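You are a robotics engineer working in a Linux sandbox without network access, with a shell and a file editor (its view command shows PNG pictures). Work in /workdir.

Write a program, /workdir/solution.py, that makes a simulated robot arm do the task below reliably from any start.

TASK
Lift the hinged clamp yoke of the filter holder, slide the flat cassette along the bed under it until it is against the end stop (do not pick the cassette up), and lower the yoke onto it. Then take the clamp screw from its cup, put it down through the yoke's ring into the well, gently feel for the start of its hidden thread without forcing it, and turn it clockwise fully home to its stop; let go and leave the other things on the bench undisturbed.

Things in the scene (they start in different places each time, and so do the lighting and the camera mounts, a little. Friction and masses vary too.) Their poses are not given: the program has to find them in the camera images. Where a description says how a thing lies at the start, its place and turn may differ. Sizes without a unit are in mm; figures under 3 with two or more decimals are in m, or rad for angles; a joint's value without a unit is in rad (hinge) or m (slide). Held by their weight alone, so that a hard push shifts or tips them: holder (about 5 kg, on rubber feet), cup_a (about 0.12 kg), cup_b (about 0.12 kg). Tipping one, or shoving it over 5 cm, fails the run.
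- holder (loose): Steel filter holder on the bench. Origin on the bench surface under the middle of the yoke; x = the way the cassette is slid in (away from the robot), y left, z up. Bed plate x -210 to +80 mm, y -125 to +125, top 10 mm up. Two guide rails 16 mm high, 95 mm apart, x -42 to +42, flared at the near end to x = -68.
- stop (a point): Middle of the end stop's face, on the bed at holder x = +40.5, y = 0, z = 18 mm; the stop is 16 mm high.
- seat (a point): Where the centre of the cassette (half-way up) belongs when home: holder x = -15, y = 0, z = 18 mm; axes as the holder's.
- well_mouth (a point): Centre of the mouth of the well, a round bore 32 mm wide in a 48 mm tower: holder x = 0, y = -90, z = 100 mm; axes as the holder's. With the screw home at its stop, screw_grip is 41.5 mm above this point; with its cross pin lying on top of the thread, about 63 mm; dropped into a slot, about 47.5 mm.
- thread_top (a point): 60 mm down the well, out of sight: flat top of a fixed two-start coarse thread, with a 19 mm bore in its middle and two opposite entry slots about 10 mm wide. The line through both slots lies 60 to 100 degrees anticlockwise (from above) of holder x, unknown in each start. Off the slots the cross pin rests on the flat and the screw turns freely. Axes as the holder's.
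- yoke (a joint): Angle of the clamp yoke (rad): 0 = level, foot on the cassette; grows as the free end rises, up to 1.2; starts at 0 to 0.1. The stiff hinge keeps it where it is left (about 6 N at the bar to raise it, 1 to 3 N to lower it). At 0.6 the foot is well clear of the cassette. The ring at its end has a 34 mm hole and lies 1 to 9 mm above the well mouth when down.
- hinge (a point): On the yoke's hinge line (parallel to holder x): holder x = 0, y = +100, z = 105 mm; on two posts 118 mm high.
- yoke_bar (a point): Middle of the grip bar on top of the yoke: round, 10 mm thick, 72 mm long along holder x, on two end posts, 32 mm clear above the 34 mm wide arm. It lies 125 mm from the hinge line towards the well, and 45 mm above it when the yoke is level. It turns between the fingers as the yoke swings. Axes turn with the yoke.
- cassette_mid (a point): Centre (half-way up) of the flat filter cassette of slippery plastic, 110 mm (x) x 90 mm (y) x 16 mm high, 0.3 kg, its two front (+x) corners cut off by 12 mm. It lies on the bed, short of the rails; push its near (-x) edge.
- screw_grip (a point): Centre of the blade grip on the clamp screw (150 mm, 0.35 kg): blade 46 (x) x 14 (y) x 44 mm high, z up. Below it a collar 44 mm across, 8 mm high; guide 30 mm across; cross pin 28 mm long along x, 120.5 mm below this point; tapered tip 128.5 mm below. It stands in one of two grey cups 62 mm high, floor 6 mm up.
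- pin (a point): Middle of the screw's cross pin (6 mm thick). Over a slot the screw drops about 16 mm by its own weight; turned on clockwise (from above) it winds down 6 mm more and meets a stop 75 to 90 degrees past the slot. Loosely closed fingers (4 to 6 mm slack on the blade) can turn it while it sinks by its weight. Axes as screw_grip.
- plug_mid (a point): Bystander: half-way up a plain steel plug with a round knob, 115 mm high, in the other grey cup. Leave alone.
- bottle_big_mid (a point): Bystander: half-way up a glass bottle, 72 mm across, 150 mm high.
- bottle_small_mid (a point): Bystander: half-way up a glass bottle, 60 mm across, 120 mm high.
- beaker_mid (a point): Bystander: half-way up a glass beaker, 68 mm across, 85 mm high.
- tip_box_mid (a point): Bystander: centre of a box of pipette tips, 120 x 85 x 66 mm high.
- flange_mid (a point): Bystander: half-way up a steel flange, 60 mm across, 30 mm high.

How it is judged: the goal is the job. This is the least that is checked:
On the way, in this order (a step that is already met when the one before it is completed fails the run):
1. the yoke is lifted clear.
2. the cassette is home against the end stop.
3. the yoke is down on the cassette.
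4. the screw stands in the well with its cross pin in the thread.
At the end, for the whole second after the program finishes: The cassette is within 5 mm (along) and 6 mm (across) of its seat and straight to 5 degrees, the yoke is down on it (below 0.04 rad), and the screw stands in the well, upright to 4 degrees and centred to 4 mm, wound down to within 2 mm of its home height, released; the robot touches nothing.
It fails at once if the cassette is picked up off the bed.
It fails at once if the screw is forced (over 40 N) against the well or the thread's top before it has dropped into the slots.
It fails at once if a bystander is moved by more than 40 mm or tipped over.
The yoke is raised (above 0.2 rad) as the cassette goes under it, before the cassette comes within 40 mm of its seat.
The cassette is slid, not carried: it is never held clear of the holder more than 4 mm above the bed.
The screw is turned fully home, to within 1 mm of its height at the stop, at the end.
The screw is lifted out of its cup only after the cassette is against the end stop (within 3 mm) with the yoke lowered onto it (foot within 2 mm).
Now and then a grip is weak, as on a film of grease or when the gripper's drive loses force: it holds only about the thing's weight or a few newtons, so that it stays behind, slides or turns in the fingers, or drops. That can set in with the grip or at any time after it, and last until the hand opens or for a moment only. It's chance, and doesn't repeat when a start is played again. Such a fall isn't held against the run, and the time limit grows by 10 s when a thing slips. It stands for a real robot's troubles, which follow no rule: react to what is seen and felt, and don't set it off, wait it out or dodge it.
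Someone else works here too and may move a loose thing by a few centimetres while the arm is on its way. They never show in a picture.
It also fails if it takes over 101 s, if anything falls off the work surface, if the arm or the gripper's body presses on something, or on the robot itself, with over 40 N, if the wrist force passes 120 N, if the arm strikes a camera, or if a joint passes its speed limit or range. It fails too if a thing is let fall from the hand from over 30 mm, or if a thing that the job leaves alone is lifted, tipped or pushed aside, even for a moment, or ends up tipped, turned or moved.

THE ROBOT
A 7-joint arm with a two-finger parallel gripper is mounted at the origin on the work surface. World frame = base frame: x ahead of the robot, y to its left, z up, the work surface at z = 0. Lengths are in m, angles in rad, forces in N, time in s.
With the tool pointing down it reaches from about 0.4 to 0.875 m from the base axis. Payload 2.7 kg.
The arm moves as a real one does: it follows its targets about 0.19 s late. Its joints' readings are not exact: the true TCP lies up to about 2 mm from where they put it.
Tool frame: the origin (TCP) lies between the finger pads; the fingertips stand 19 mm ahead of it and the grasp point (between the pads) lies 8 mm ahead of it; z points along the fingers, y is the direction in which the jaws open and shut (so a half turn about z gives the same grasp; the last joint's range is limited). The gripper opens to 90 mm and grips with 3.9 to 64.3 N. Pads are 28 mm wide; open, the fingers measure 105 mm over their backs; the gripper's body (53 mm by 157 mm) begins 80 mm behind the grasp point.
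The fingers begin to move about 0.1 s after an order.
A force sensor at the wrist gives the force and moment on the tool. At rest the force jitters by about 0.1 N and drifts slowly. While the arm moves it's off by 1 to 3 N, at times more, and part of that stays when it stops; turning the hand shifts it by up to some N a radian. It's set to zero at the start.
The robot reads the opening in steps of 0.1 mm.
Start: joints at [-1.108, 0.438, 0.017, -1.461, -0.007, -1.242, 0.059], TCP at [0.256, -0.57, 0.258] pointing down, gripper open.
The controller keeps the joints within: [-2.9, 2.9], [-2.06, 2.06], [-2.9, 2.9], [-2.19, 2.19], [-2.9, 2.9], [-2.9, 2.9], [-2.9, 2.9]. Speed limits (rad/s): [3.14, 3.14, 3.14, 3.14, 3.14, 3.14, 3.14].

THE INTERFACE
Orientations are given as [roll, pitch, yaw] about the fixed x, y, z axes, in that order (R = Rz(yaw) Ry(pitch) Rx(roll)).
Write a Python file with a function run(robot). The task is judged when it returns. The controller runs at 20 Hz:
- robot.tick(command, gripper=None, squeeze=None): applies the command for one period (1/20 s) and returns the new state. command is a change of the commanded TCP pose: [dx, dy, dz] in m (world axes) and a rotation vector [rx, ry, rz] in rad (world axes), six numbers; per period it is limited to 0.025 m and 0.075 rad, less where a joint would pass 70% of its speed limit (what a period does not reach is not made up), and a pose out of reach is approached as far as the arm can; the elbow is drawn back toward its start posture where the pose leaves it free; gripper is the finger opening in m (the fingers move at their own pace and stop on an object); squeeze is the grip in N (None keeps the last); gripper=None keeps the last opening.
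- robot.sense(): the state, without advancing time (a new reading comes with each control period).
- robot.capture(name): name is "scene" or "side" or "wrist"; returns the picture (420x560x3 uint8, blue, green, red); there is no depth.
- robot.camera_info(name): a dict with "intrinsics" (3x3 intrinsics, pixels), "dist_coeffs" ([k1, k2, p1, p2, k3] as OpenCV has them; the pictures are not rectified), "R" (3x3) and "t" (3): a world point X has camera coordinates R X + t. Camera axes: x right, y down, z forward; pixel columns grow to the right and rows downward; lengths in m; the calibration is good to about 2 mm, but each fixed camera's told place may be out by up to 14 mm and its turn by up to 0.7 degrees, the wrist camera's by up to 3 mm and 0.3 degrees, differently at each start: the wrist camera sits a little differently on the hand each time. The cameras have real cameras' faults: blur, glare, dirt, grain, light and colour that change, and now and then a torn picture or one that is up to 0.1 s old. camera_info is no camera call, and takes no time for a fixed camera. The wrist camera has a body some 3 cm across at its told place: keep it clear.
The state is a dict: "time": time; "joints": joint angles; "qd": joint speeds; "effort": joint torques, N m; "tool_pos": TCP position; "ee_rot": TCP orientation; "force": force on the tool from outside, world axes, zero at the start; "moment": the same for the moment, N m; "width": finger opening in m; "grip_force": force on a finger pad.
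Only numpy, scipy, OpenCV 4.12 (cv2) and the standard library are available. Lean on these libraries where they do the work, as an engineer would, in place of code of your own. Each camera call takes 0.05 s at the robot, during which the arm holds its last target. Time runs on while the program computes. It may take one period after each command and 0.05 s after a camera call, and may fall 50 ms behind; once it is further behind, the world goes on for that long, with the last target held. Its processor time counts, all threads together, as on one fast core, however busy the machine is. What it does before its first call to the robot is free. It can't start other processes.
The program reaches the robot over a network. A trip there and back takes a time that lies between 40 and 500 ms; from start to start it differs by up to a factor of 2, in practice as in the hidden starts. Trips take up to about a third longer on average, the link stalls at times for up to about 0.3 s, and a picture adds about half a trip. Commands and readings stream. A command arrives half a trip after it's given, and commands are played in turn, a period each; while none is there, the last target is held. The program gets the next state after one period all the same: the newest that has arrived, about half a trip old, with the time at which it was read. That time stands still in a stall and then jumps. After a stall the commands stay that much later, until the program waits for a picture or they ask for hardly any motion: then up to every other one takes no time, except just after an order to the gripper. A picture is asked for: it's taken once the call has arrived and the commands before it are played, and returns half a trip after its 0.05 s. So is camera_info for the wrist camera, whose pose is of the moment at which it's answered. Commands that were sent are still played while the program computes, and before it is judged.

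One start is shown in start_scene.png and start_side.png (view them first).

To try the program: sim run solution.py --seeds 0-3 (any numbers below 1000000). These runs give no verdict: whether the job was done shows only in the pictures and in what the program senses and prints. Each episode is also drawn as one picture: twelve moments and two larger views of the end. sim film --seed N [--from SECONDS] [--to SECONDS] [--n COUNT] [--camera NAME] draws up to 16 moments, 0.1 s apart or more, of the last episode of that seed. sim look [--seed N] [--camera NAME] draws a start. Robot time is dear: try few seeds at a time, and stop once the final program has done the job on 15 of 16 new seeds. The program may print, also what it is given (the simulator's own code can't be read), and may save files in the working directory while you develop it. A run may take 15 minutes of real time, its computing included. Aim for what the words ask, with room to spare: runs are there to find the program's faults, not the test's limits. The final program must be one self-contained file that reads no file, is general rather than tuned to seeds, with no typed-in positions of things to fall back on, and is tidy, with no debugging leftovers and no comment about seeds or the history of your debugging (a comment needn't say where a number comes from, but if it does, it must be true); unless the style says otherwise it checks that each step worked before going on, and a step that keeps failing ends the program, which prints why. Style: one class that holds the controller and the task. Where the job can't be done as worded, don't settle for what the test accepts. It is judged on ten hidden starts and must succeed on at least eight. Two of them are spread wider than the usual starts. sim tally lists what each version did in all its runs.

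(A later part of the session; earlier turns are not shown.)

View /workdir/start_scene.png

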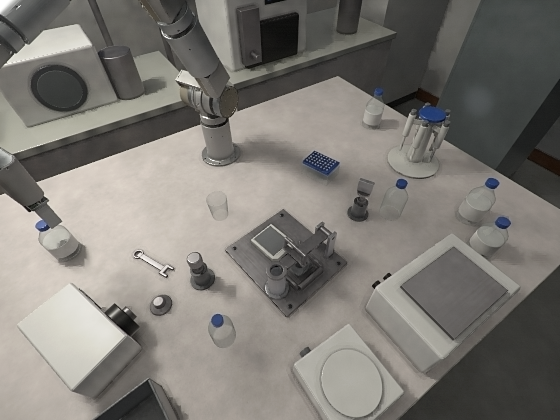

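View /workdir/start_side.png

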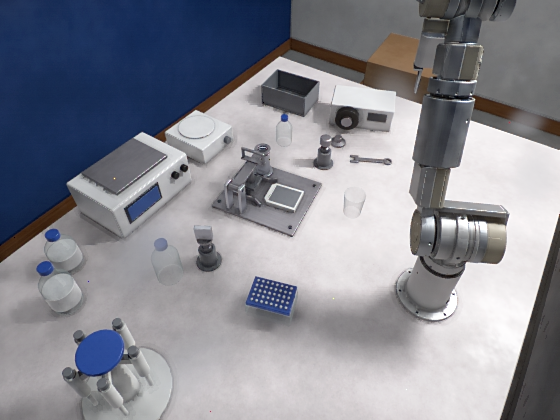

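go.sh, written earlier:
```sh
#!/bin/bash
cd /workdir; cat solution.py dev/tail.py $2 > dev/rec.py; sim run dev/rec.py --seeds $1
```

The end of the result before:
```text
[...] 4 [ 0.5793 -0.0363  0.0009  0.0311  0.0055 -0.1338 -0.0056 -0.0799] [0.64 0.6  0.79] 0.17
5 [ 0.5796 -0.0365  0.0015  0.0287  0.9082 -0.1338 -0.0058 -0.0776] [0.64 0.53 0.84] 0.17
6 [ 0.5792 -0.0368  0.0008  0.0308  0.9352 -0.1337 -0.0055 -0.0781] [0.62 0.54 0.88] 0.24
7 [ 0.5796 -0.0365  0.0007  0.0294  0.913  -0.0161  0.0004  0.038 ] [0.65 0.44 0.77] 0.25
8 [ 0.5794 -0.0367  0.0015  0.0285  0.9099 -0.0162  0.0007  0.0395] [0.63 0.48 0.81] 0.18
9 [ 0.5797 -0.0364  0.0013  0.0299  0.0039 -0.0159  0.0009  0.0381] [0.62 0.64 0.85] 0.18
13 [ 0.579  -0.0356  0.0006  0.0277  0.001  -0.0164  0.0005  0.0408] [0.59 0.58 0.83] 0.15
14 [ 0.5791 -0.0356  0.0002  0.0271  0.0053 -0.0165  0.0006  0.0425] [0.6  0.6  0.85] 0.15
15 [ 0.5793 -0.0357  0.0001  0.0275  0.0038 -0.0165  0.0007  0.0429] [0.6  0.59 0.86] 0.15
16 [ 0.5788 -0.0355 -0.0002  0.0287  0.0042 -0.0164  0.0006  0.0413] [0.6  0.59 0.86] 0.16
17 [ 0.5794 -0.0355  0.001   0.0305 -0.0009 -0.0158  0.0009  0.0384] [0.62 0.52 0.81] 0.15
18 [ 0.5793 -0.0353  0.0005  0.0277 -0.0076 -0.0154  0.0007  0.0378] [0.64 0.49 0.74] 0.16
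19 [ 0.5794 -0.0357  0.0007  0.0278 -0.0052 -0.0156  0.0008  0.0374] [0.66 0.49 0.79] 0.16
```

```bash
cd /workdir && export OPENBLAS_NUM_THREADS=1; cat > dev/post.py <<'E'
def DEV(task):
    inner=task.run
    def go():
        inner(); hs=[]
        for side in (1,-1):
            task.travel(task.on_holder((0.13*side,-0.09+0.06,0.235),-np.pi/2),speed=0.4)
            view=task.look(); task.holder,_=fit_holder(view,task.holder)
            view.hand += [(m, view.from_world @ T) for m, T in holder_scene(task.holder)[:2]]
            sc=lambda x:[(SCREW,holder_frame(task.holder)@pose(*WELL)@pose(0,x[2],x[0],yaw=x[1]))]
            x=best(view,sc,grid([.045,.06],span(.9,.15),[0]),grid(span(.008,.001),span(.05,.05),span(.002,.001)),slack=1)
            x,s=refine(view,sc,x,(.005,.1,.002),(2,1.5,1.5)); hs.append(x)
        print('POST height %.1f (views %.1f %.1f) y off %.1f angle %.0f'%((hs[0][0]+hs[1][0])*500,hs[0][0]*1e3,hs[1][0]*1e3,(hs[0][2]+hs[1][2])*500,np.degrees(hs[0][1]+hs[1][1])/2))
    task.run=go
E
dev/go.sh 5-8 dev/post.py
```

```text
seed 5: ran (27.29 s, 1.45 s of it while the program computed)
  peaks (forces smoothed over 0.04 s; joint_speed as a share of its limit): {'wrist_N': 14.14, 'joint_speed': 0.44}
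  printed:
       0.0 s  camera [ 2.1 -1.1  1.5  0.5 -0.5  0. ] 0.67
       0.0 s  camera [ 2.1 -1.1  1.5  0.5 -0.5  0. ] 0.67
       3.8 s  bed [ 0.622  0.142 -0.076] 0.63
       3.8 s  cup [ 0.446  0.392  0.     0.265 -0.001 -0.006] 0.61 0.67 0.31 merit 0.98
       3.8 s  cup [ 0.492 -0.292  0.     1.929  0.002  0.005] 0.61 0.23 0.58 merit 0.12
       3.8 s  cup [ 0.213  0.626  0.    -0.09   0.     0.   ] 0.48 0.00 0.00 merit 0.00
       6.7 s  holder [ 0.6202  0.1415  0.     -0.077   0.0311 -0.1354 -0.0081  0.0976] [0.62 0.61 0.84]
       8.7 s  holder [ 0.62    0.1416  0.0005 -0.0798  0.0134 -0.1353 -0.0078  0.0988] [0.55 0.62 0.81]
      10.4 s  bar 0.0096 [ 1.13 -0.18  1.07  0.03 -0.2   0.03]
      12.4 s  swung to 1.050 give 0.0036 force [-3.6 -7.2  2.1] width 0.0096
      15.0 s  holder [ 0.6202  0.1403  0.001  -0.0802  0.9627 -0.1353 -0.0074  0.0998] [0.61 0.6  0.85]
      18.8 s  holder [ 0.6195  0.1413  0.0008 -0.0837  0.9627 -0.135  -0.0079  0.1034] [0.62 0.41 0.89]
      24.4 s  pushed to 0.0036 force [-5.2  1.   1.9]
      25.0 s  holder [ 0.6208  0.1422  0.0008 -0.0781  0.9627 -0.0168 -0.0008  0.057 ] [0.7  0.   0.61]
      25.3 s  holder [ 0.6192  0.1423  0.001  -0.0768  0.9627 -0.017  -0.003  -0.0033] [0.64 0.   0.51]
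      25.6 s  holder [ 0.6207  0.1414  0.0006 -0.0774  0.9627 -0.0188 -0.0041 -0.0218] [0.66 0.   0.5 ]
      25.9 s  holder [ 0.6207  0.1424  0.0011 -0.0773  0.9627 -0.0189 -0.004  -0.0129] [0.7  0.   0.52]
      25.9 s  stopped: lost sight of the holder
    record 10 cpu 2.8
seed 6: ran (27.46 s, 1.43 s of it while the program computed)
  peaks (forces smoothed over 0.04 s; joint_speed as a share of its limit): {'wrist_N': 14.51, 'joint_speed': 0.42}
  printed:
       0.0 s  camera [ 2.3  1.8 -1.1 -0.2 -0.6 -0.7] 0.64
       0.0 s  camera [ 2.4  1.8 -1.1 -0.1 -0.8 -0.7] 0.65
       4.1 s  bed [ 0.612 -0.14  -0.044] 0.55
       4.1 s  cup [ 0.447  0.414 -0.     0.246 -0.005 -0.001] 0.46 0.57 0.29 merit 0.74
       4.1 s  cup [0.321 0.284 0.    2.953 0.    0.   ] 0.42 0.20 0.21 merit 0.40
       4.1 s  cup [ 0.473 -0.343  0.     0.582 -0.002 -0.001] 0.63 0.21 0.48 merit 0.16
       6.6 s  holder [ 0.6136 -0.1382 -0.     -0.0424  0.1094 -0.1285 -0.002  -0.0769] [0.6  0.6  0.69]
       8.7 s  holder [ 0.614  -0.1368  0.0004 -0.0455  0.0967 -0.1288 -0.0034 -0.0718] [0.53 0.55 0.59]
      10.3 s  bar 0.0096 [ 0.23 -0.97  1.12 -0.21 -0.14 -0.01]
      12.2 s  swung to 1.050 give 0.0064 force [  3.4 -11.1   7.5] width 0.0096
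      14.9 s  holder [ 0.6139 -0.1387  0.0005 -0.0428  0.9583 -0.1289 -0.0019 -0.0753] [0.59 0.52 0.7 ]
      18.7 s  holder [ 0.6142 -0.1375  0.0008 -0.0425  0.9583 -0.1284 -0.0025 -0.0765] [0.59 0.33 0.84]
      24.3 s  pushed to 0.0050 force [-5.2 -0.3  2.7]
      25.0 s  holder [ 0.6142 -0.1367  0.0019 -0.0433  0.9583 -0.0147  0.0021 -0.0055] [0.61 0.   0.63]
      25.3 s  holder [ 0.6149 -0.1369  0.0012 -0.0429  0.9583 -0.0147  0.0021 -0.0051] [0.62 0.   0.64]
      25.6 s  holder [ 0.6149 -0.137   0.0013 -0.0431  0.9583 -0.015   0.0016 -0.0192] [0.62 0.   0.6 ]
      26.0 s  holder [ 0.6148 -0.1371  0.0013 -0.0431  0.9583 -0.0149  0.0017 -0.0173] [0.62 0.   0.62]
      26.0 s  stopped: lost sight of the holder
    record 8 cpu 2.9
seed 7: ran (27.17 s, 1.45 s of it while the program computed)
  peaks (forces smoothed over 0.04 s; joint_speed as a share of its limit): {'wrist_N': 15.63, 'joint_speed': 0.44}
  printed:
       0.0 s  camera [ 0.6  1.4  0.5 -0.3 -0.4 -0.6] 0.66
       0.0 s  camera [ 0.6  1.4  0.5 -0.3 -0.4 -0.6] 0.66
       3.8 s  bed [ 0.634  0.136 -0.098] 0.57
       3.8 s  cup [ 0.477 -0.431  0.     2.624 -0.002  0.009] 0.65 0.55 0.26 merit 0.93
       3.8 s  cup [ 0.69   0.374 -0.     2.893 -0.002 -0.001] 0.20 0.15 0.04 merit 0.31
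       3.8 s  cup [0.453 0.347 0.    1.43  0.001 0.   ] 0.63 0.25 0.57 merit 0.18
       6.6 s  holder [ 0.6368  0.1358  0.0009 -0.0966  0.0378 -0.1461  0.0051 -0.0039] [0.64 0.63 0.83]
       8.4 s  holder [ 0.6363  0.1364  0.0009 -0.0941  0.0366 -0.1464  0.0055 -0.0062] [0.64 0.59 0.75]
      10.0 s  bar 0.0096 [ 1.03  0.82  1.29  0.12 -0.28 -0.07]
      11.9 s  swung to 1.050 give 0.0047 force [ -2.9 -10.4   4.5] width 0.0096
      14.9 s  holder [ 0.6362  0.1354  0.0012 -0.0986  0.9473 -0.146   0.0049 -0.0053] [0.7  0.55 0.79]
      18.6 s  holder [ 0.6372  0.1367  0.001  -0.096   0.9473 -0.146   0.0053 -0.007 ] [0.6  0.35 0.84]
      24.4 s  pushed to 0.0041 force [-4.5  1.3  2.1]
      24.9 s  holder [ 0.6369  0.1375  0.001  -0.0952  0.9473 -0.0146 -0.0014 -0.0018] [0.59 0.   0.63]
      25.2 s  holder [ 0.6363  0.138   0.0019 -0.0945  0.9473 -0.015  -0.0016 -0.0089] [0.58 0.   0.63]
      25.5 s  holder [ 0.6368  0.1368  0.0011 -0.0975  0.9473 -0.0146 -0.0015 -0.0066] [0.56 0.   0.61]
      25.7 s  holder [ 0.6364  0.137   0.001  -0.0993  0.9473 -0.0143 -0.001  -0.0011] [0.56 0.   0.63]
      25.7 s  stopped: lost sight of the holder
    record 9 cpu 2.8
seed 8: ran (26.77 s, 1.38 s of it while the program computed)
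  peaks (forces smoothed over 0.04 s; joint_speed as a share of its limit): {'wrist_N': 15.49, 'joint_speed': 0.43}
  printed:
       0.0 s  camera [ 0.3  2.   0.4 -0.  -0.   0.4] 0.65
       0.0 s  camera [ 0.3  2.   0.4 -0.1 -0.   0.5] 0.65
       3.9 s  bed [0.562 0.046 0.103] 0.59
       3.9 s  cup [ 0.461  0.376  0.     0.56  -0.003 -0.003] 0.63 0.48 0.27 merit 0.84
       3.9 s  cup [ 0.252  0.25  -0.     0.428  0.002  0.001] 0.47 0.20 0.22 merit 0.37
       3.9 s  cup [ 0.444 -0.356  0.    -0.026 -0.     0.001] 0.62 0.26 0.47 merit 0.33
       3.9 s  cup [ 0.671  0.342  0.    -0.098 -0.    -0.001] 0.29 0.11 0.04 merit 0.30
       6.3 s  holder [ 0.564   0.0445  0.0001  0.1009  0.1    -0.1346 -0.0022 -0.0029] [0.62 0.58 0.75]
       8.2 s  holder [ 0.564   0.0459  0.0003  0.1012  0.0931 -0.1349 -0.0022 -0.0051] [0.6  0.56 0.69]
       9.8 s  bar 0.0096 [ 1.42  0.16  1.52 -0.04 -0.18  0.02]
      11.7 s  swung to 1.050 give 0.0060 force [  1.7 -11.1   7.6] width 0.0096
      14.5 s  holder [ 0.5642  0.0442  0.0003  0.0994  0.9604 -0.135  -0.0021 -0.0014] [0.65 0.56 0.72]
      18.1 s  holder [ 0.5638  0.0465  0.0006  0.1078  0.9605 -0.1345 -0.0011 -0.0106] [0.59 0.26 0.88]
      23.7 s  pushed to 0.0042 force [-4.8 -0.3  2.1]
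      24.4 s  holder [ 0.5648  0.0469  0.0009  0.101   0.9605 -0.0163  0.0004  0.0396] [0.6  0.   0.65]
      24.7 s  holder [ 0.5648  0.0465  0.0014  0.1     0.9605 -0.0162  0.0005  0.0371] [0.61 0.   0.64]
      25.0 s  holder [ 0.5647  0.0466  0.0011  0.1003  0.9605 -0.0163  0.0005  0.0384] [0.61 0.   0.65]
      25.3 s  holder [ 0.5648  0.0466  0.0012  0.1003  0.9605 -0.0162  0.0005  0.0368] [0.62 0.   0.62]
      25.3 s  stopped: lost sight of the holder
    record 7 cpu 2.8
seed 5 drawn, picture: /workdir/pics/film_13_5.png
seed 6 drawn, picture: /workdir/pics/film_13_6.png
seed 7 drawn, picture: /workdir/pics/film_13_7.png
seed 8 drawn, picture: /workdir/pics/film_13_8.png
4 run
```

```bash
cd /workdir && export OPENBLAS_NUM_THREADS=1; python3 - <<'E'
import sys; sys.path.insert(0,'dev')
from rv import *
L=[(10,7),(10,9),(8,7),(7,7)]
sheet([draw(mk(load(n)['views'][i]),fitted(load(n)['views'][i]),2.2,(60,500,60,350),f'{n} {i}') for k,(n,i) in enumerate(L)],2)
trace(load(10),23.5,25.1,2)
E
```

View /workdir/pics/a.png

```text
23.58 cmd [530.8 148.7  34.8] 175.2 err [-4.6  0.7  0.3] F [-1.  -0.3 -0.1] M [0.05 0.2  0.01] w 0.4 g 0.5 q4 -1.88 q7 -2.72
23.69 cmd [531.8 148.7  34.8] 175.2 err [-3.6  0.6  0.3] F [-0.9 -0.4 -0.1] M [ 0.04  0.2  -0.  ] w 0.4 g 0.5 q4 -1.87 q7 -2.72
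23.78 cmd [532.8 148.6  34.8] 175.2 err [-3.3  0.6  0.3] F [-0.7 -0.4 -0.2] M [0.05 0.19 0.01] w 0.4 g 0.5 q4 -1.87 q7 -2.72
23.88 cmd [533.8 148.5  34.8] 175.2 err [-3.2  0.6  0.3] F [-0.6 -0.3 -0.2] M [0.05 0.2  0.01] w 0.4 g 0.5 q4 -1.87 q7 -2.73
23.99 cmd [534.8 148.4  34.8] 175.2 err [-3.   0.6  0.3] F [-0.5 -0.4 -0.1] M [0.07 0.2  0.01] w 0.4 g 0.5 q4 -1.86 q7 -2.73
24.07 cmd [535.8 148.3  34.8] 175.2 err [-3.2  0.6  0.3] F [-0.8 -0.4 -0.1] M [0.05 0.21 0.  ] w 0.4 g 0.5 q4 -1.86 q7 -2.73
24.18 cmd [536.8 148.2  34.8] 175.2 err [-3.   0.6  0.3] F [-0.7 -0.6  0.2] M [0.04 0.2  0.01] w 0.4 g 0.5 q4 -1.86 q7 -2.73
24.27 cmd [537.8 148.2  34.8] 175.2 err [-3.2  0.6  0.2] F [-0.7 -0.5  0. ] M [0.05 0.2  0.  ] w 0.4 g 0.5 q4 -1.86 q7 -2.73
24.38 cmd [538.8 148.1  34.8] 175.2 err [-4.   0.6  0.1] F [-3.7  0.1  1.5] M [0.16 0.78 0.02] w 0.4 g 2.0 q4 -1.86 q7 -2.73
24.48 cmd [532.3 148.6  34.8] 175.2 err [ 2.6 -0.1 -0.1] F [-5.9  0.5  2.7] M [0.24 1.28 0.04] w 0.4 g 3.2 q4 -1.85 q7 -2.73
24.56 cmd [532.3 148.6  34.8] 175.2 err [ 2.7 -0.1 -0.2] F [-7.4  0.7  3.6] M [0.28 1.57 0.05] w 0.4 g 3.9 q4 -1.85 q7 -2.73
24.68 cmd [532.3 148.6  34.8] 175.2 err [ 2.9 -0.1 -0.4] F [-8.3  0.7  3.5] M [0.27 1.76 0.05] w 0.4 g 4.3 q4 -1.85 q7 -2.73
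24.78 cmd [532.3 148.6  34.8] 175.2 err [ 2.8 -0.1 -0.4] F [-8.5  0.9  3.6] M [0.33 1.77 0.05] w 0.4 g 4.4 q4 -1.85 q7 -2.73
```

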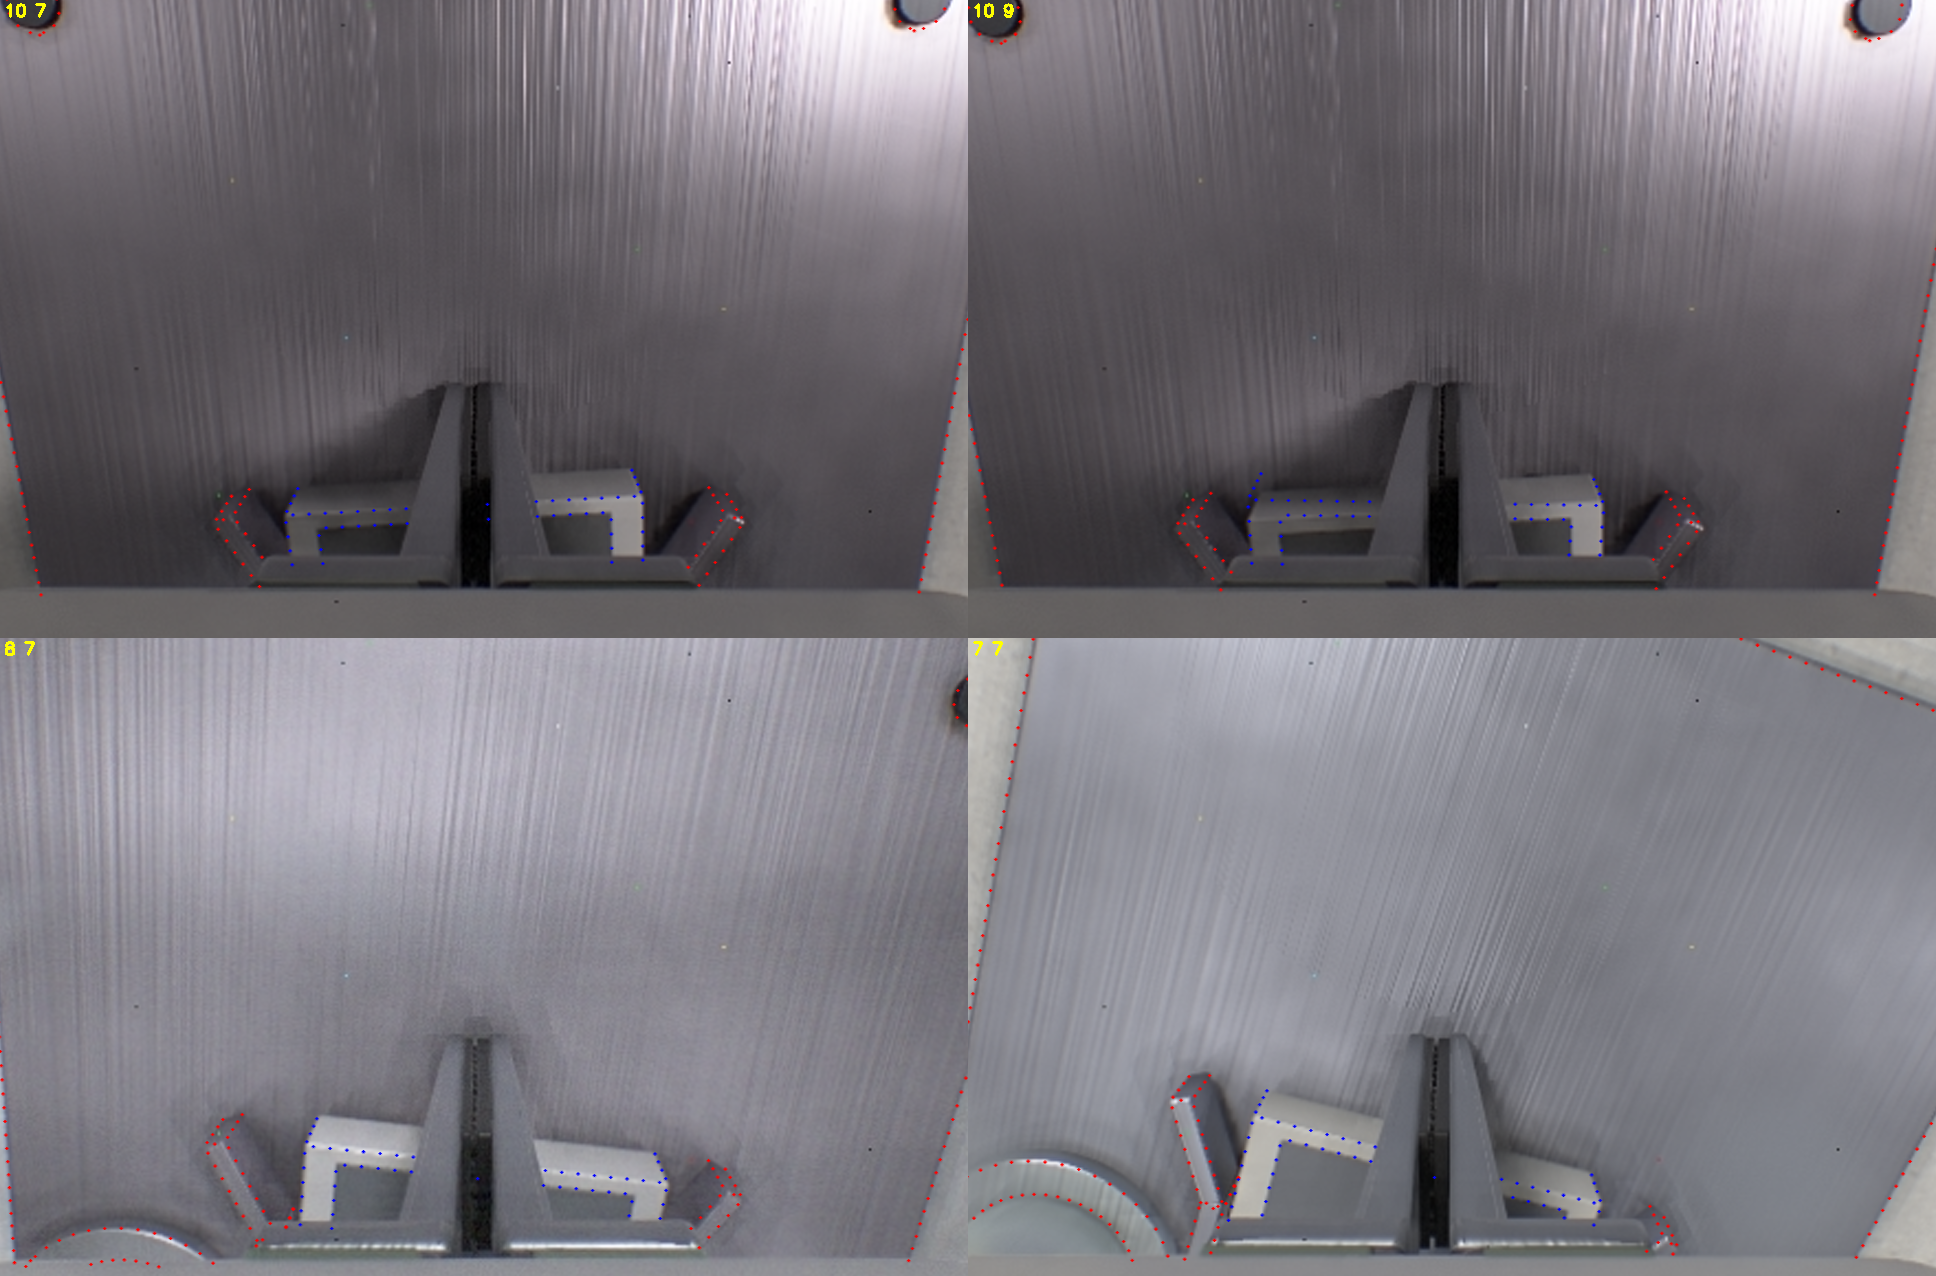

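```bash
cd /workdir && export OPENBLAS_NUM_THREADS=1; python3 - <<'E'
import sys; sys.path.insert(0,'dev')
from ed import *
rep("(-55, 45)], 10, 26, **TOP),","(-55, 45)], 10, 26, step=3),")
rep("hole=True, weight=1.5))\nCUP","hole=True, weight=1.5, step=3))\nCUP")
rep("rectangle(half + 3, half + 30, -85, -66), side), -18, 18,","rectangle(half + 3, half + 30, -85, -64), side), -19, 19,")
between("    if cassette is not None:\n        around","    x[2] *= 0.5",'''    if cassette is not None:
        behind = hiding(view, holder_scene(x)[:2])

        def scene(c):
            return [(CASSETTE, holder_frame(x) @ pose(c[0], c[1], yaw=c[2]))]

        x[5:] = best(behind, scene, cassette, grid(*[span(0.03, 0.002)] * 2, span(0.025, 0.025)), most=80)
        x[5:] = best(behind, scene, [x[5:]], grid(span(0.004, 0.0005), span(0.006, 0.0005), span(0.08, 0.01)), slack=1)
''')
rep('''def project(view, points):''','''def hiding(view, placed):
    """The view with these (model, world pose) in the way."""
    return SimpleNamespace(**{**vars(view), "hand": view.hand + [(m, view.from_world @ T) for m, T in placed]})


def project(view, points):''')
rep("if min(support[:2]) > 0.25 and (cassette","if support[0] > 0.25 and (yoke is None or support[1] > 0.25) and (cassette")
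rep("support[2] > 0.4)","support[2] > 0.33)")
rep("[(SEAT_X - 0.02, 0, 0)]","grid([SEAT_X], [0], [-0.05, 0, 0.05])")
rep('''            if still >= 2 and n >= 5:
''','''            arrived = np.abs((self.measured() - self.q) * LEVER).max() < 0.002
            if still >= 2 and n >= (5 if arrived else 20):
''')
save()
E
python3 - <<'E'
import sys; sys.path.insert(0,'dev')
from rv import *
for n in (7,8,9,10):
  for i in (6,7,8,9,10):
    r=load(n)['views'][i]; print(n,i,*fit_holder(mk(r),r['holder'],None,ON_THE_BED if i==6 else grid([SEAT_X], [0], [-0.05, 0, 0.05])))
E
dev/go.sh 5-6 dev/post.py | grep -v -e camera -e ' cup '
```

```text
7 6 [ 0.5637  0.0464  0.0006  0.1077  0.9605 -0.1346 -0.001  -0.0092] [0.5957 0.2543 0.883 ]
7 7 [ 0.5648  0.0468  0.0009  0.1009  0.9605 -0.0161  0.0005  0.0419] [0.6037 0.     0.5976]
7 8 [ 0.5648  0.0465  0.0014  0.0999  0.9605 -0.0161  0.0006  0.0396] [0.6097 0.     0.5932]
7 9 [ 0.5647  0.0466  0.0011  0.1001  0.9605 -0.0161  0.0007  0.0419] [0.6157 0.     0.603 ]
7 10 [ 0.5648  0.0466  0.0012  0.1002  0.9605 -0.016   0.0005  0.0384] [0.6212 0.     0.6042]
8 6 [ 0.6142 -0.1375  0.0008 -0.0421  0.9583 -0.1284 -0.0025 -0.0771] [0.5909 0.3286 0.8411]
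8 7 [ 0.6142 -0.1367  0.0019 -0.0432  0.9583 -0.0144  0.0018 -0.0135] [0.6218 0.     0.6935]
8 8 [ 0.6149 -0.1369  0.0012 -0.0429  0.9583 -0.0144  0.0018 -0.0129] [0.6324 0.     0.6893]
8 9 [ 0.6149 -0.137   0.0013 -0.0431  0.9583 -0.0144  0.0018 -0.013 ] [0.6388 0.     0.6962]
8 10 [ 0.6148 -0.1371  0.0013 -0.0431  0.9583 -0.0144  0.0018 -0.0125] [0.6399 0.     0.6908]
9 6 [ 0.6373  0.1367  0.001  -0.0962  0.9473 -0.146   0.0053 -0.0065] [0.5961 0.3708 0.8401]
9 7 [ 0.6369  0.1375  0.001  -0.0953  0.9473 -0.0146 -0.0015 -0.0045] [0.596  0.     0.6344]
9 8 [ 0.6363  0.138   0.0019 -0.0947  0.9473 -0.0149 -0.0015 -0.0062] [0.5848 0.     0.5883]
9 9 [ 0.6367  0.1367  0.0011 -0.098   0.9473 -0.0144 -0.0012 -0.005 ] [0.5661 0.     0.6065]
9 10 [ 0.6364  0.137   0.001  -0.0993  0.9473 -0.0143 -0.001  -0.0009] [0.5721 0.     0.5549]
10 6 [ 0.6195  0.1413  0.0009 -0.0837  0.9627 -0.135  -0.0079  0.1034] [0.622  0.4282 0.8934]
10 7 [ 0.6208  0.1422  0.0008 -0.0782  0.9627 -0.0167 -0.0005  0.0624] [0.705  0.     0.6569]
10 8 [ 0.6192  0.1423  0.001  -0.0768  0.9627 -0.0149  0.0001  0.0599] [0.6382 0.     0.6391]
10 9 [ 0.6208  0.1416  0.001  -0.0778  0.9627 -0.0166 -0.0004  0.0592] [0.6776 0.     0.6615]
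10 10 [ 0.6207  0.1424  0.0011 -0.0774  0.9627 -0.0167 -0.0005  0.0592] [0.7037 0.     0.6469]
seed 5: ran (71.73 s, 2.3 s of it while the program computed)
  peaks (forces smoothed over 0.04 s; joint_speed as a share of its limit): {'wrist_N': 26.2, 'joint_speed': 0.59}
  printed:
       3.8 s  bed [ 0.622  0.142 -0.076] 0.63
       6.5 s  holder [ 0.6202  0.1414  0.     -0.0769  0.0308 -0.1354 -0.0081  0.0968] [0.62 0.61 0.83]
       8.8 s  holder [ 0.6199  0.1416  0.0005 -0.0812  0.0109 -0.1353 -0.008   0.101 ] [0.55 0.62 0.79]
      10.5 s  bar 0.0096 [ 0.96  0.    1.02  0.04 -0.15  0.04]
      12.6 s  swung to 1.050 give 0.0043 force [-3.9 -9.5  4.6] width 0.0096
      15.2 s  holder [ 0.6202  0.14    0.001  -0.081   0.9516 -0.1354 -0.0075  0.1001] [0.61 0.61 0.83]
      18.9 s  holder [ 0.6194  0.1411  0.0009 -0.0813  0.9515 -0.1349 -0.0077  0.1021] [0.61 0.44 0.89]
      24.4 s  pushed to 0.0031 force [-4.8  1.2  1.4]
      25.6 s  holder [ 0.6209  0.1413  0.0012 -0.0788  0.9515 -0.0168 -0.0003  0.0643] [0.69 0.   0.66]
      26.4 s  pushed to 0.0045 force [-9.   2.   4.2]
      27.8 s  holder [ 0.62    0.142   0.0012 -0.082   0.9515 -0.0145  0.0018  0.0111] [0.65 0.   0.64]
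      33.1 s  holder [ 0.6199  0.1408  0.0012 -0.0797  0.9522 -0.015   0.0016  0.0082] [0.61 0.54 0.78]
      34.8 s  bar 0.0096 [-5.37 -1.01  9.19 -0.14  1.09  0.05]
      38.4 s  swung to -0.016 give -0.0012 force [ 1.3 -0.   8.2] width 0.0096
      41.1 s  holder [ 0.6202  0.1409  0.0009 -0.0784  0.0131 -0.0149  0.0013  0.0092] [0.63 0.57 0.81]
      48.2 s  weight 4.1 width 0.0138
      48.2 s  held [-0.0008  0.     -0.001  -0.001   0.025   0.0013] 0.60 0.377 | [-0.0021 -0.      0.0029 -0.0012  0.0286  0.0003] 0.56 0.363 grip 49.9
      52.0 s  held [ 0.0023  0.0001  0.0011 -0.0014  0.001   0.0013] 0.53 0.310 | [ 0.0013  0.0001  0.004  -0.0013  0.0067  0.0007] 0.55 0.329 grip 50.0
      52.0 s  holder [ 0.6202  0.1425  0.0007 -0.0829  0.0001 -0.015   0.0014  0.013 ] [0.66 0.6  0.87]
      56.0 s  down to 0.0658 give [0. 0.] force [0.1 0.3 0.1]
      62.9 s  stop at -27
      65.7 s  holder [ 0.62    0.1418  0.0008 -0.0821  0.0002 -0.0148  0.0014  0.0131] [0.62 0.55 0.68]
      65.7 s  in well [-0.014   0.0066  0.0405 -0.2324] -13 0.56
      65.7 s  done
    POST height 41.3 (views 39.6 43.0) y off 1.8 angle -12
    record 12 cpu 5.0
seed 6: ran (70.06 s, 2.15 s of it while the program computed)
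  peaks (forces smoothed over 0.04 s; joint_speed as a share of its limit): {'wrist_N': 19.37, 'joint_speed': 0.47}
  printed:
       4.1 s  bed [ 0.612 -0.14  -0.044] 0.55
       6.5 s  holder [ 0.6137 -0.1384 -0.     -0.0427  0.1104 -0.1286 -0.0021 -0.078 ] [0.57 0.58 0.63]
       8.9 s  holder [ 0.6139 -0.1373  0.0002 -0.0449  0.0985 -0.129  -0.0034 -0.0733] [0.53 0.56 0.56]
      10.6 s  bar 0.0096 [-0.2   0.59  1.16  0.06 -0.08 -0.03]
      12.5 s  swung to 1.050 give 0.0054 force [  3.2 -11.5   8. ] width 0.0096
      15.2 s  holder [ 0.614  -0.1387  0.0005 -0.0426  0.9493 -0.1289 -0.002  -0.0764] [0.57 0.52 0.65]
      19.0 s  holder [ 0.6142 -0.1375  0.0008 -0.0424  0.9493 -0.1284 -0.0025 -0.0766] [0.59 0.32 0.84]
      24.6 s  pushed to 0.0050 force [-5.  -0.5  3. ]
      25.8 s  holder [ 0.6148 -0.137   0.0012 -0.0434  0.9493 -0.0143  0.002  -0.0085] [0.64 0.   0.69]
      30.5 s  holder [ 0.6138 -0.1381  0.001  -0.0448  0.9444 -0.0148  0.0018 -0.0139] [0.59 0.46 0.72]
      32.3 s  bar 0.0096 [ 0.2   0.45  2.22  0.1  -0.19 -0.04]
      35.7 s  swung to -0.011 give 0.0007 force [-3.7  5.8  6.3] width 0.0096
      38.4 s  holder [ 0.6139 -0.1381  0.0005 -0.0423  0.007  -0.0147  0.0024 -0.0117] [0.58 0.61 0.7 ]
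      46.7 s  weight 3.9 width 0.0138
      46.7 s  held [ 0.0006  0.      0.0008 -0.0006  0.0118  0.0001] 0.42 0.284 | [ 0.      0.0005  0.014   0.0003 -0.1619 -0.0005] 0.41 0.312 grip 49.9
      51.0 s  held [ 0.0005 -0.0001 -0.0012 -0.0005 -0.0034  0.0005] 0.49 0.292 | [ 0.0003 -0.0001 -0.0002 -0.0004 -0.0032  0.0005] 0.47 0.281 grip 49.9
      51.0 s  holder [ 0.6138 -0.137  -0.0002 -0.0452  0.0001 -0.0149  0.002  -0.008 ] [0.59 0.59 0.78]
      55.0 s  down to 0.0658 give [ 0. -0.] force [-0.4 -1.4  0.6]
      61.2 s  stop at -17
      63.8 s  holder [ 0.614  -0.1365  0.0003 -0.0465  0.     -0.0149  0.0017 -0.0077] [0.57 0.39 0.62]
      63.8 s  in well [-0.0003 -0.0164  0.0382 -0.0335] -2 0.48
      63.8 s  done
    POST height 42.0 (views 41.6 42.4) y off -0.5 angle -2
    record 11 cpu 4.8
seed 5 drawn, picture: /workdir/pics/film_15_5.png
seed 6 drawn, picture: /workdir/pics/film_15_6.png
2 run
```

```bash
cd /workdir && sed -i 's/if slid\[2\] > 1.2 \* score and slid\[1\] > support:/if slid[2] > 1.15 * score and slid[1] > 1.15 * support:/' solution.py && dev/go.sh 7-10 dev/post.py | tee dev/last.txt | grep -v -e camera -e ' cup ' -e ' holder ' -e drawn
```

```text
seed 7: ran (69.26 s, 2.29 s of it while the program computed)
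  peaks (forces smoothed over 0.04 s; joint_speed as a share of its limit): {'wrist_N': 21.14, 'joint_speed': 0.44}
  printed:
       3.6 s  bed [ 0.634  0.138 -0.095] 0.58
      10.1 s  bar 0.0096 [ 1.52  1.9   0.68  0.34 -0.35 -0.04]
      12.1 s  swung to 1.050 give 0.0044 force [ -2.4 -11.2   5. ] width 0.0096
      24.4 s  pushed to 0.0041 force [-5.3  1.2  2.7]
      32.4 s  bar 0.0096 [-5.44 -0.27  8.88 -0.1   1.01 -0.01]
      35.7 s  swung to -0.003 give -0.0002 force [-0.5  4.8  6.2] width 0.0096
      46.4 s  weight 3.8 width 0.0138
      46.4 s  held [-0.0007  0.      0.0008 -0.0022  0.0023  0.0002] 0.55 0.362 | [-0.0001 -0.     -0.0002 -0.0023 -0.0017  0.0002] 0.57 0.358 grip 49.9
      50.6 s  held [ 0.0005 -0.0001 -0.0011 -0.0017 -0.0008  0.0001] 0.57 0.331 | [ 0.0009 -0.0001 -0.0001 -0.0017 -0.0084  0.0003] 0.55 0.318 grip 49.9
      54.6 s  down to 0.0658 give [0. 0.] force [ 0.1  0.1 -0.1]
      60.4 s  stop at -9
      63.2 s  in well [-0.0147 -0.0159  0.0352  0.1176] 7 0.58
      63.2 s  done
    POST height 41.1 (views 41.1 41.0) y off 1.2 angle 7
    record 16 cpu 4.7
seed 8: ran (70.4 s, 2.54 s of it while the program computed)
  peaks (forces smoothed over 0.04 s; joint_speed as a share of its limit): {'wrist_N': 16.31, 'joint_speed': 0.57}
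  printed:
       3.9 s  bed [0.562 0.046 0.103] 0.59
      10.1 s  bar 0.0096 [ 1.33  0.73  1.14  0.03 -0.19  0.02]
      12.0 s  swung to 1.050 give 0.0050 force [  2.  -12.    8.8] width 0.0096
      24.0 s  pushed to 0.0037 force [-4.8 -0.6  3.1]
      25.6 s  pushed to 0.0055 force [-6.   0.2 -1.4]
      32.7 s  bar 0.0096 [ 1.03  1.37  1.22  0.25 -0.15  0.02]
      35.9 s  swung to 0.001 give -0.0006 force [1.4 5.  5.8] width 0.0096
      46.2 s  weight 3.4 width 0.0138
      46.2 s  held [ 0.0002  0.0001 -0.001   0.0005  0.0146  0.0002] 0.58 0.363 | [-0.0001 -0.0001 -0.0001 -0.0001  0.0128  0.001 ] 0.57 0.352 grip 49.8
      49.7 s  held [ 0.0005  0.0001 -0.001   0.0007 -0.0046 -0.    ] 0.55 0.341 | [-0.      0.0002  0.      0.0014 -0.0021 -0.0004] 0.56 0.337 grip 49.8
      50.9 s  held [-0.      0.0001 -0.      0.0014  0.0015 -0.0003] 0.57 0.347 | [-0.0009  0.0002  0.002   0.0021  0.0073 -0.0006] 0.58 0.349 grip 49.8
      54.8 s  down to 0.0658 give [0. 0.] force [ 0.   0.1 -0.1]
      61.5 s  stop at -27
      64.4 s  in well [-0.0195  0.009   0.0426 -0.2473] -14 0.49
      64.4 s  done
    POST height 41.2 (views 40.0 42.4) y off 2.5 angle -12
    record 15 cpu 5.1
seed 9: ran (69.91 s, 2.62 s of it while the program computed)
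  peaks (forces smoothed over 0.04 s; joint_speed as a share of its limit): {'wrist_N': 17.06, 'joint_speed': 0.45}
  printed:
       3.5 s  bed [ 0.674 -0.083  0.103] 0.54
       9.8 s  bar 0.0096 [ 0.29 -0.26  1.01 -0.07 -0.1   0.03]
      11.8 s  swung to 1.050 give 0.0060 force [  1.7 -11.7   8.9] width 0.0096
      23.5 s  pushed to 0.0061 force [-5.1 -0.2  2.8]
      31.1 s  bar 0.0096 [ 0.67  0.88  2.12  0.15 -0.2  -0.02]
      34.6 s  swung to -0.011 give 0.0005 force [-6.4  5.6  5.2] width 0.0096
      45.6 s  weight 2.8 width 0.0138
      45.6 s  held [-0.0026  0.      0.0009 -0.0005 -0.0023  0.0001] 0.51 0.342 | [-0.0048  0.0003  0.0059  0.0007  0.0064  0.0004] 0.48 0.338 grip 50.0
      49.5 s  held [ 0.      0.0001  0.001   0.001  -0.0019 -0.0005] 0.45 0.310 | [ 0.      0.0001  0.001   0.001  -0.0019 -0.0005] 0.45 0.310 grip 50.0
      50.5 s  held [ 0.0004  0.0002 -0.0009  0.0018 -0.0026 -0.0011] 0.49 0.316 | [-0.0007  0.0003  0.001   0.0018  0.002  -0.0005] 0.48 0.309 grip 50.0
      54.4 s  down to 0.0658 give [0. 0.] force [-0.1 -0.7  0.3]
      60.2 s  stop at -5
      63.1 s  in well [-0.0191 -0.0157  0.0381  0.1363] 8 0.48
      63.1 s  done
    POST height 42.7 (views 43.2 42.1) y off 2.1 angle 9
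    record 14 cpu 5.1
seed 10: ran (69.78 s, 2.48 s of it while the program computed)
  peaks (forces smoothed over 0.04 s; joint_speed as a share of its limit): {'wrist_N': 18.12, 'joint_speed': 0.46}
  printed:
       3.6 s  bed [ 0.557 -0.097 -0.115] 0.55
      10.2 s  bar 0.0096 [-0.08 -0.35  1.22 -0.04 -0.08 -0.05]
      12.2 s  swung to 1.050 give 0.0042 force [  4.4 -10.    4. ] width 0.0096
      23.7 s  pushed to 0.0020 force [-4.9  1.2  2.2]
      25.3 s  pushed to 0.0045 force [-7.7  2.  -1.4]
      33.0 s  bar 0.0096 [ 0.74  0.03  2.3   0.11 -0.25  0.  ]
      36.3 s  swung to -0.005 give -0.0001 force [-0.6  5.3  5.5] width 0.0096
      45.8 s  weight 3.6 width 0.0138
      45.8 s  held [-0.0013  0.0003  0.0009  0.0006  0.0064 -0.0007] 0.57 0.372 | [-0.0008  0.0003 -0.0001  0.0006  0.0012 -0.0007] 0.58 0.371 grip 49.9
      49.7 s  held [ 0.0001  0.      0.0009  0.0004 -0.0021 -0.0006] 0.52 0.319 | [ 0.0001  0.      0.0009  0.0004 -0.0021 -0.0006] 0.52 0.320 grip 49.9
      53.7 s  down to 0.0658 give [0. 0.] force [-0.3 -0.1 -0.2]
      61.2 s  stop at -37
      64.2 s  in well [-0.0161  0.0162  0.0433 -0.4262] -24 0.52
      64.2 s  done
    POST height 41.5 (views 38.6 44.4) y off 1.6 angle -21
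    record 13 cpu 4.9
4 run
```

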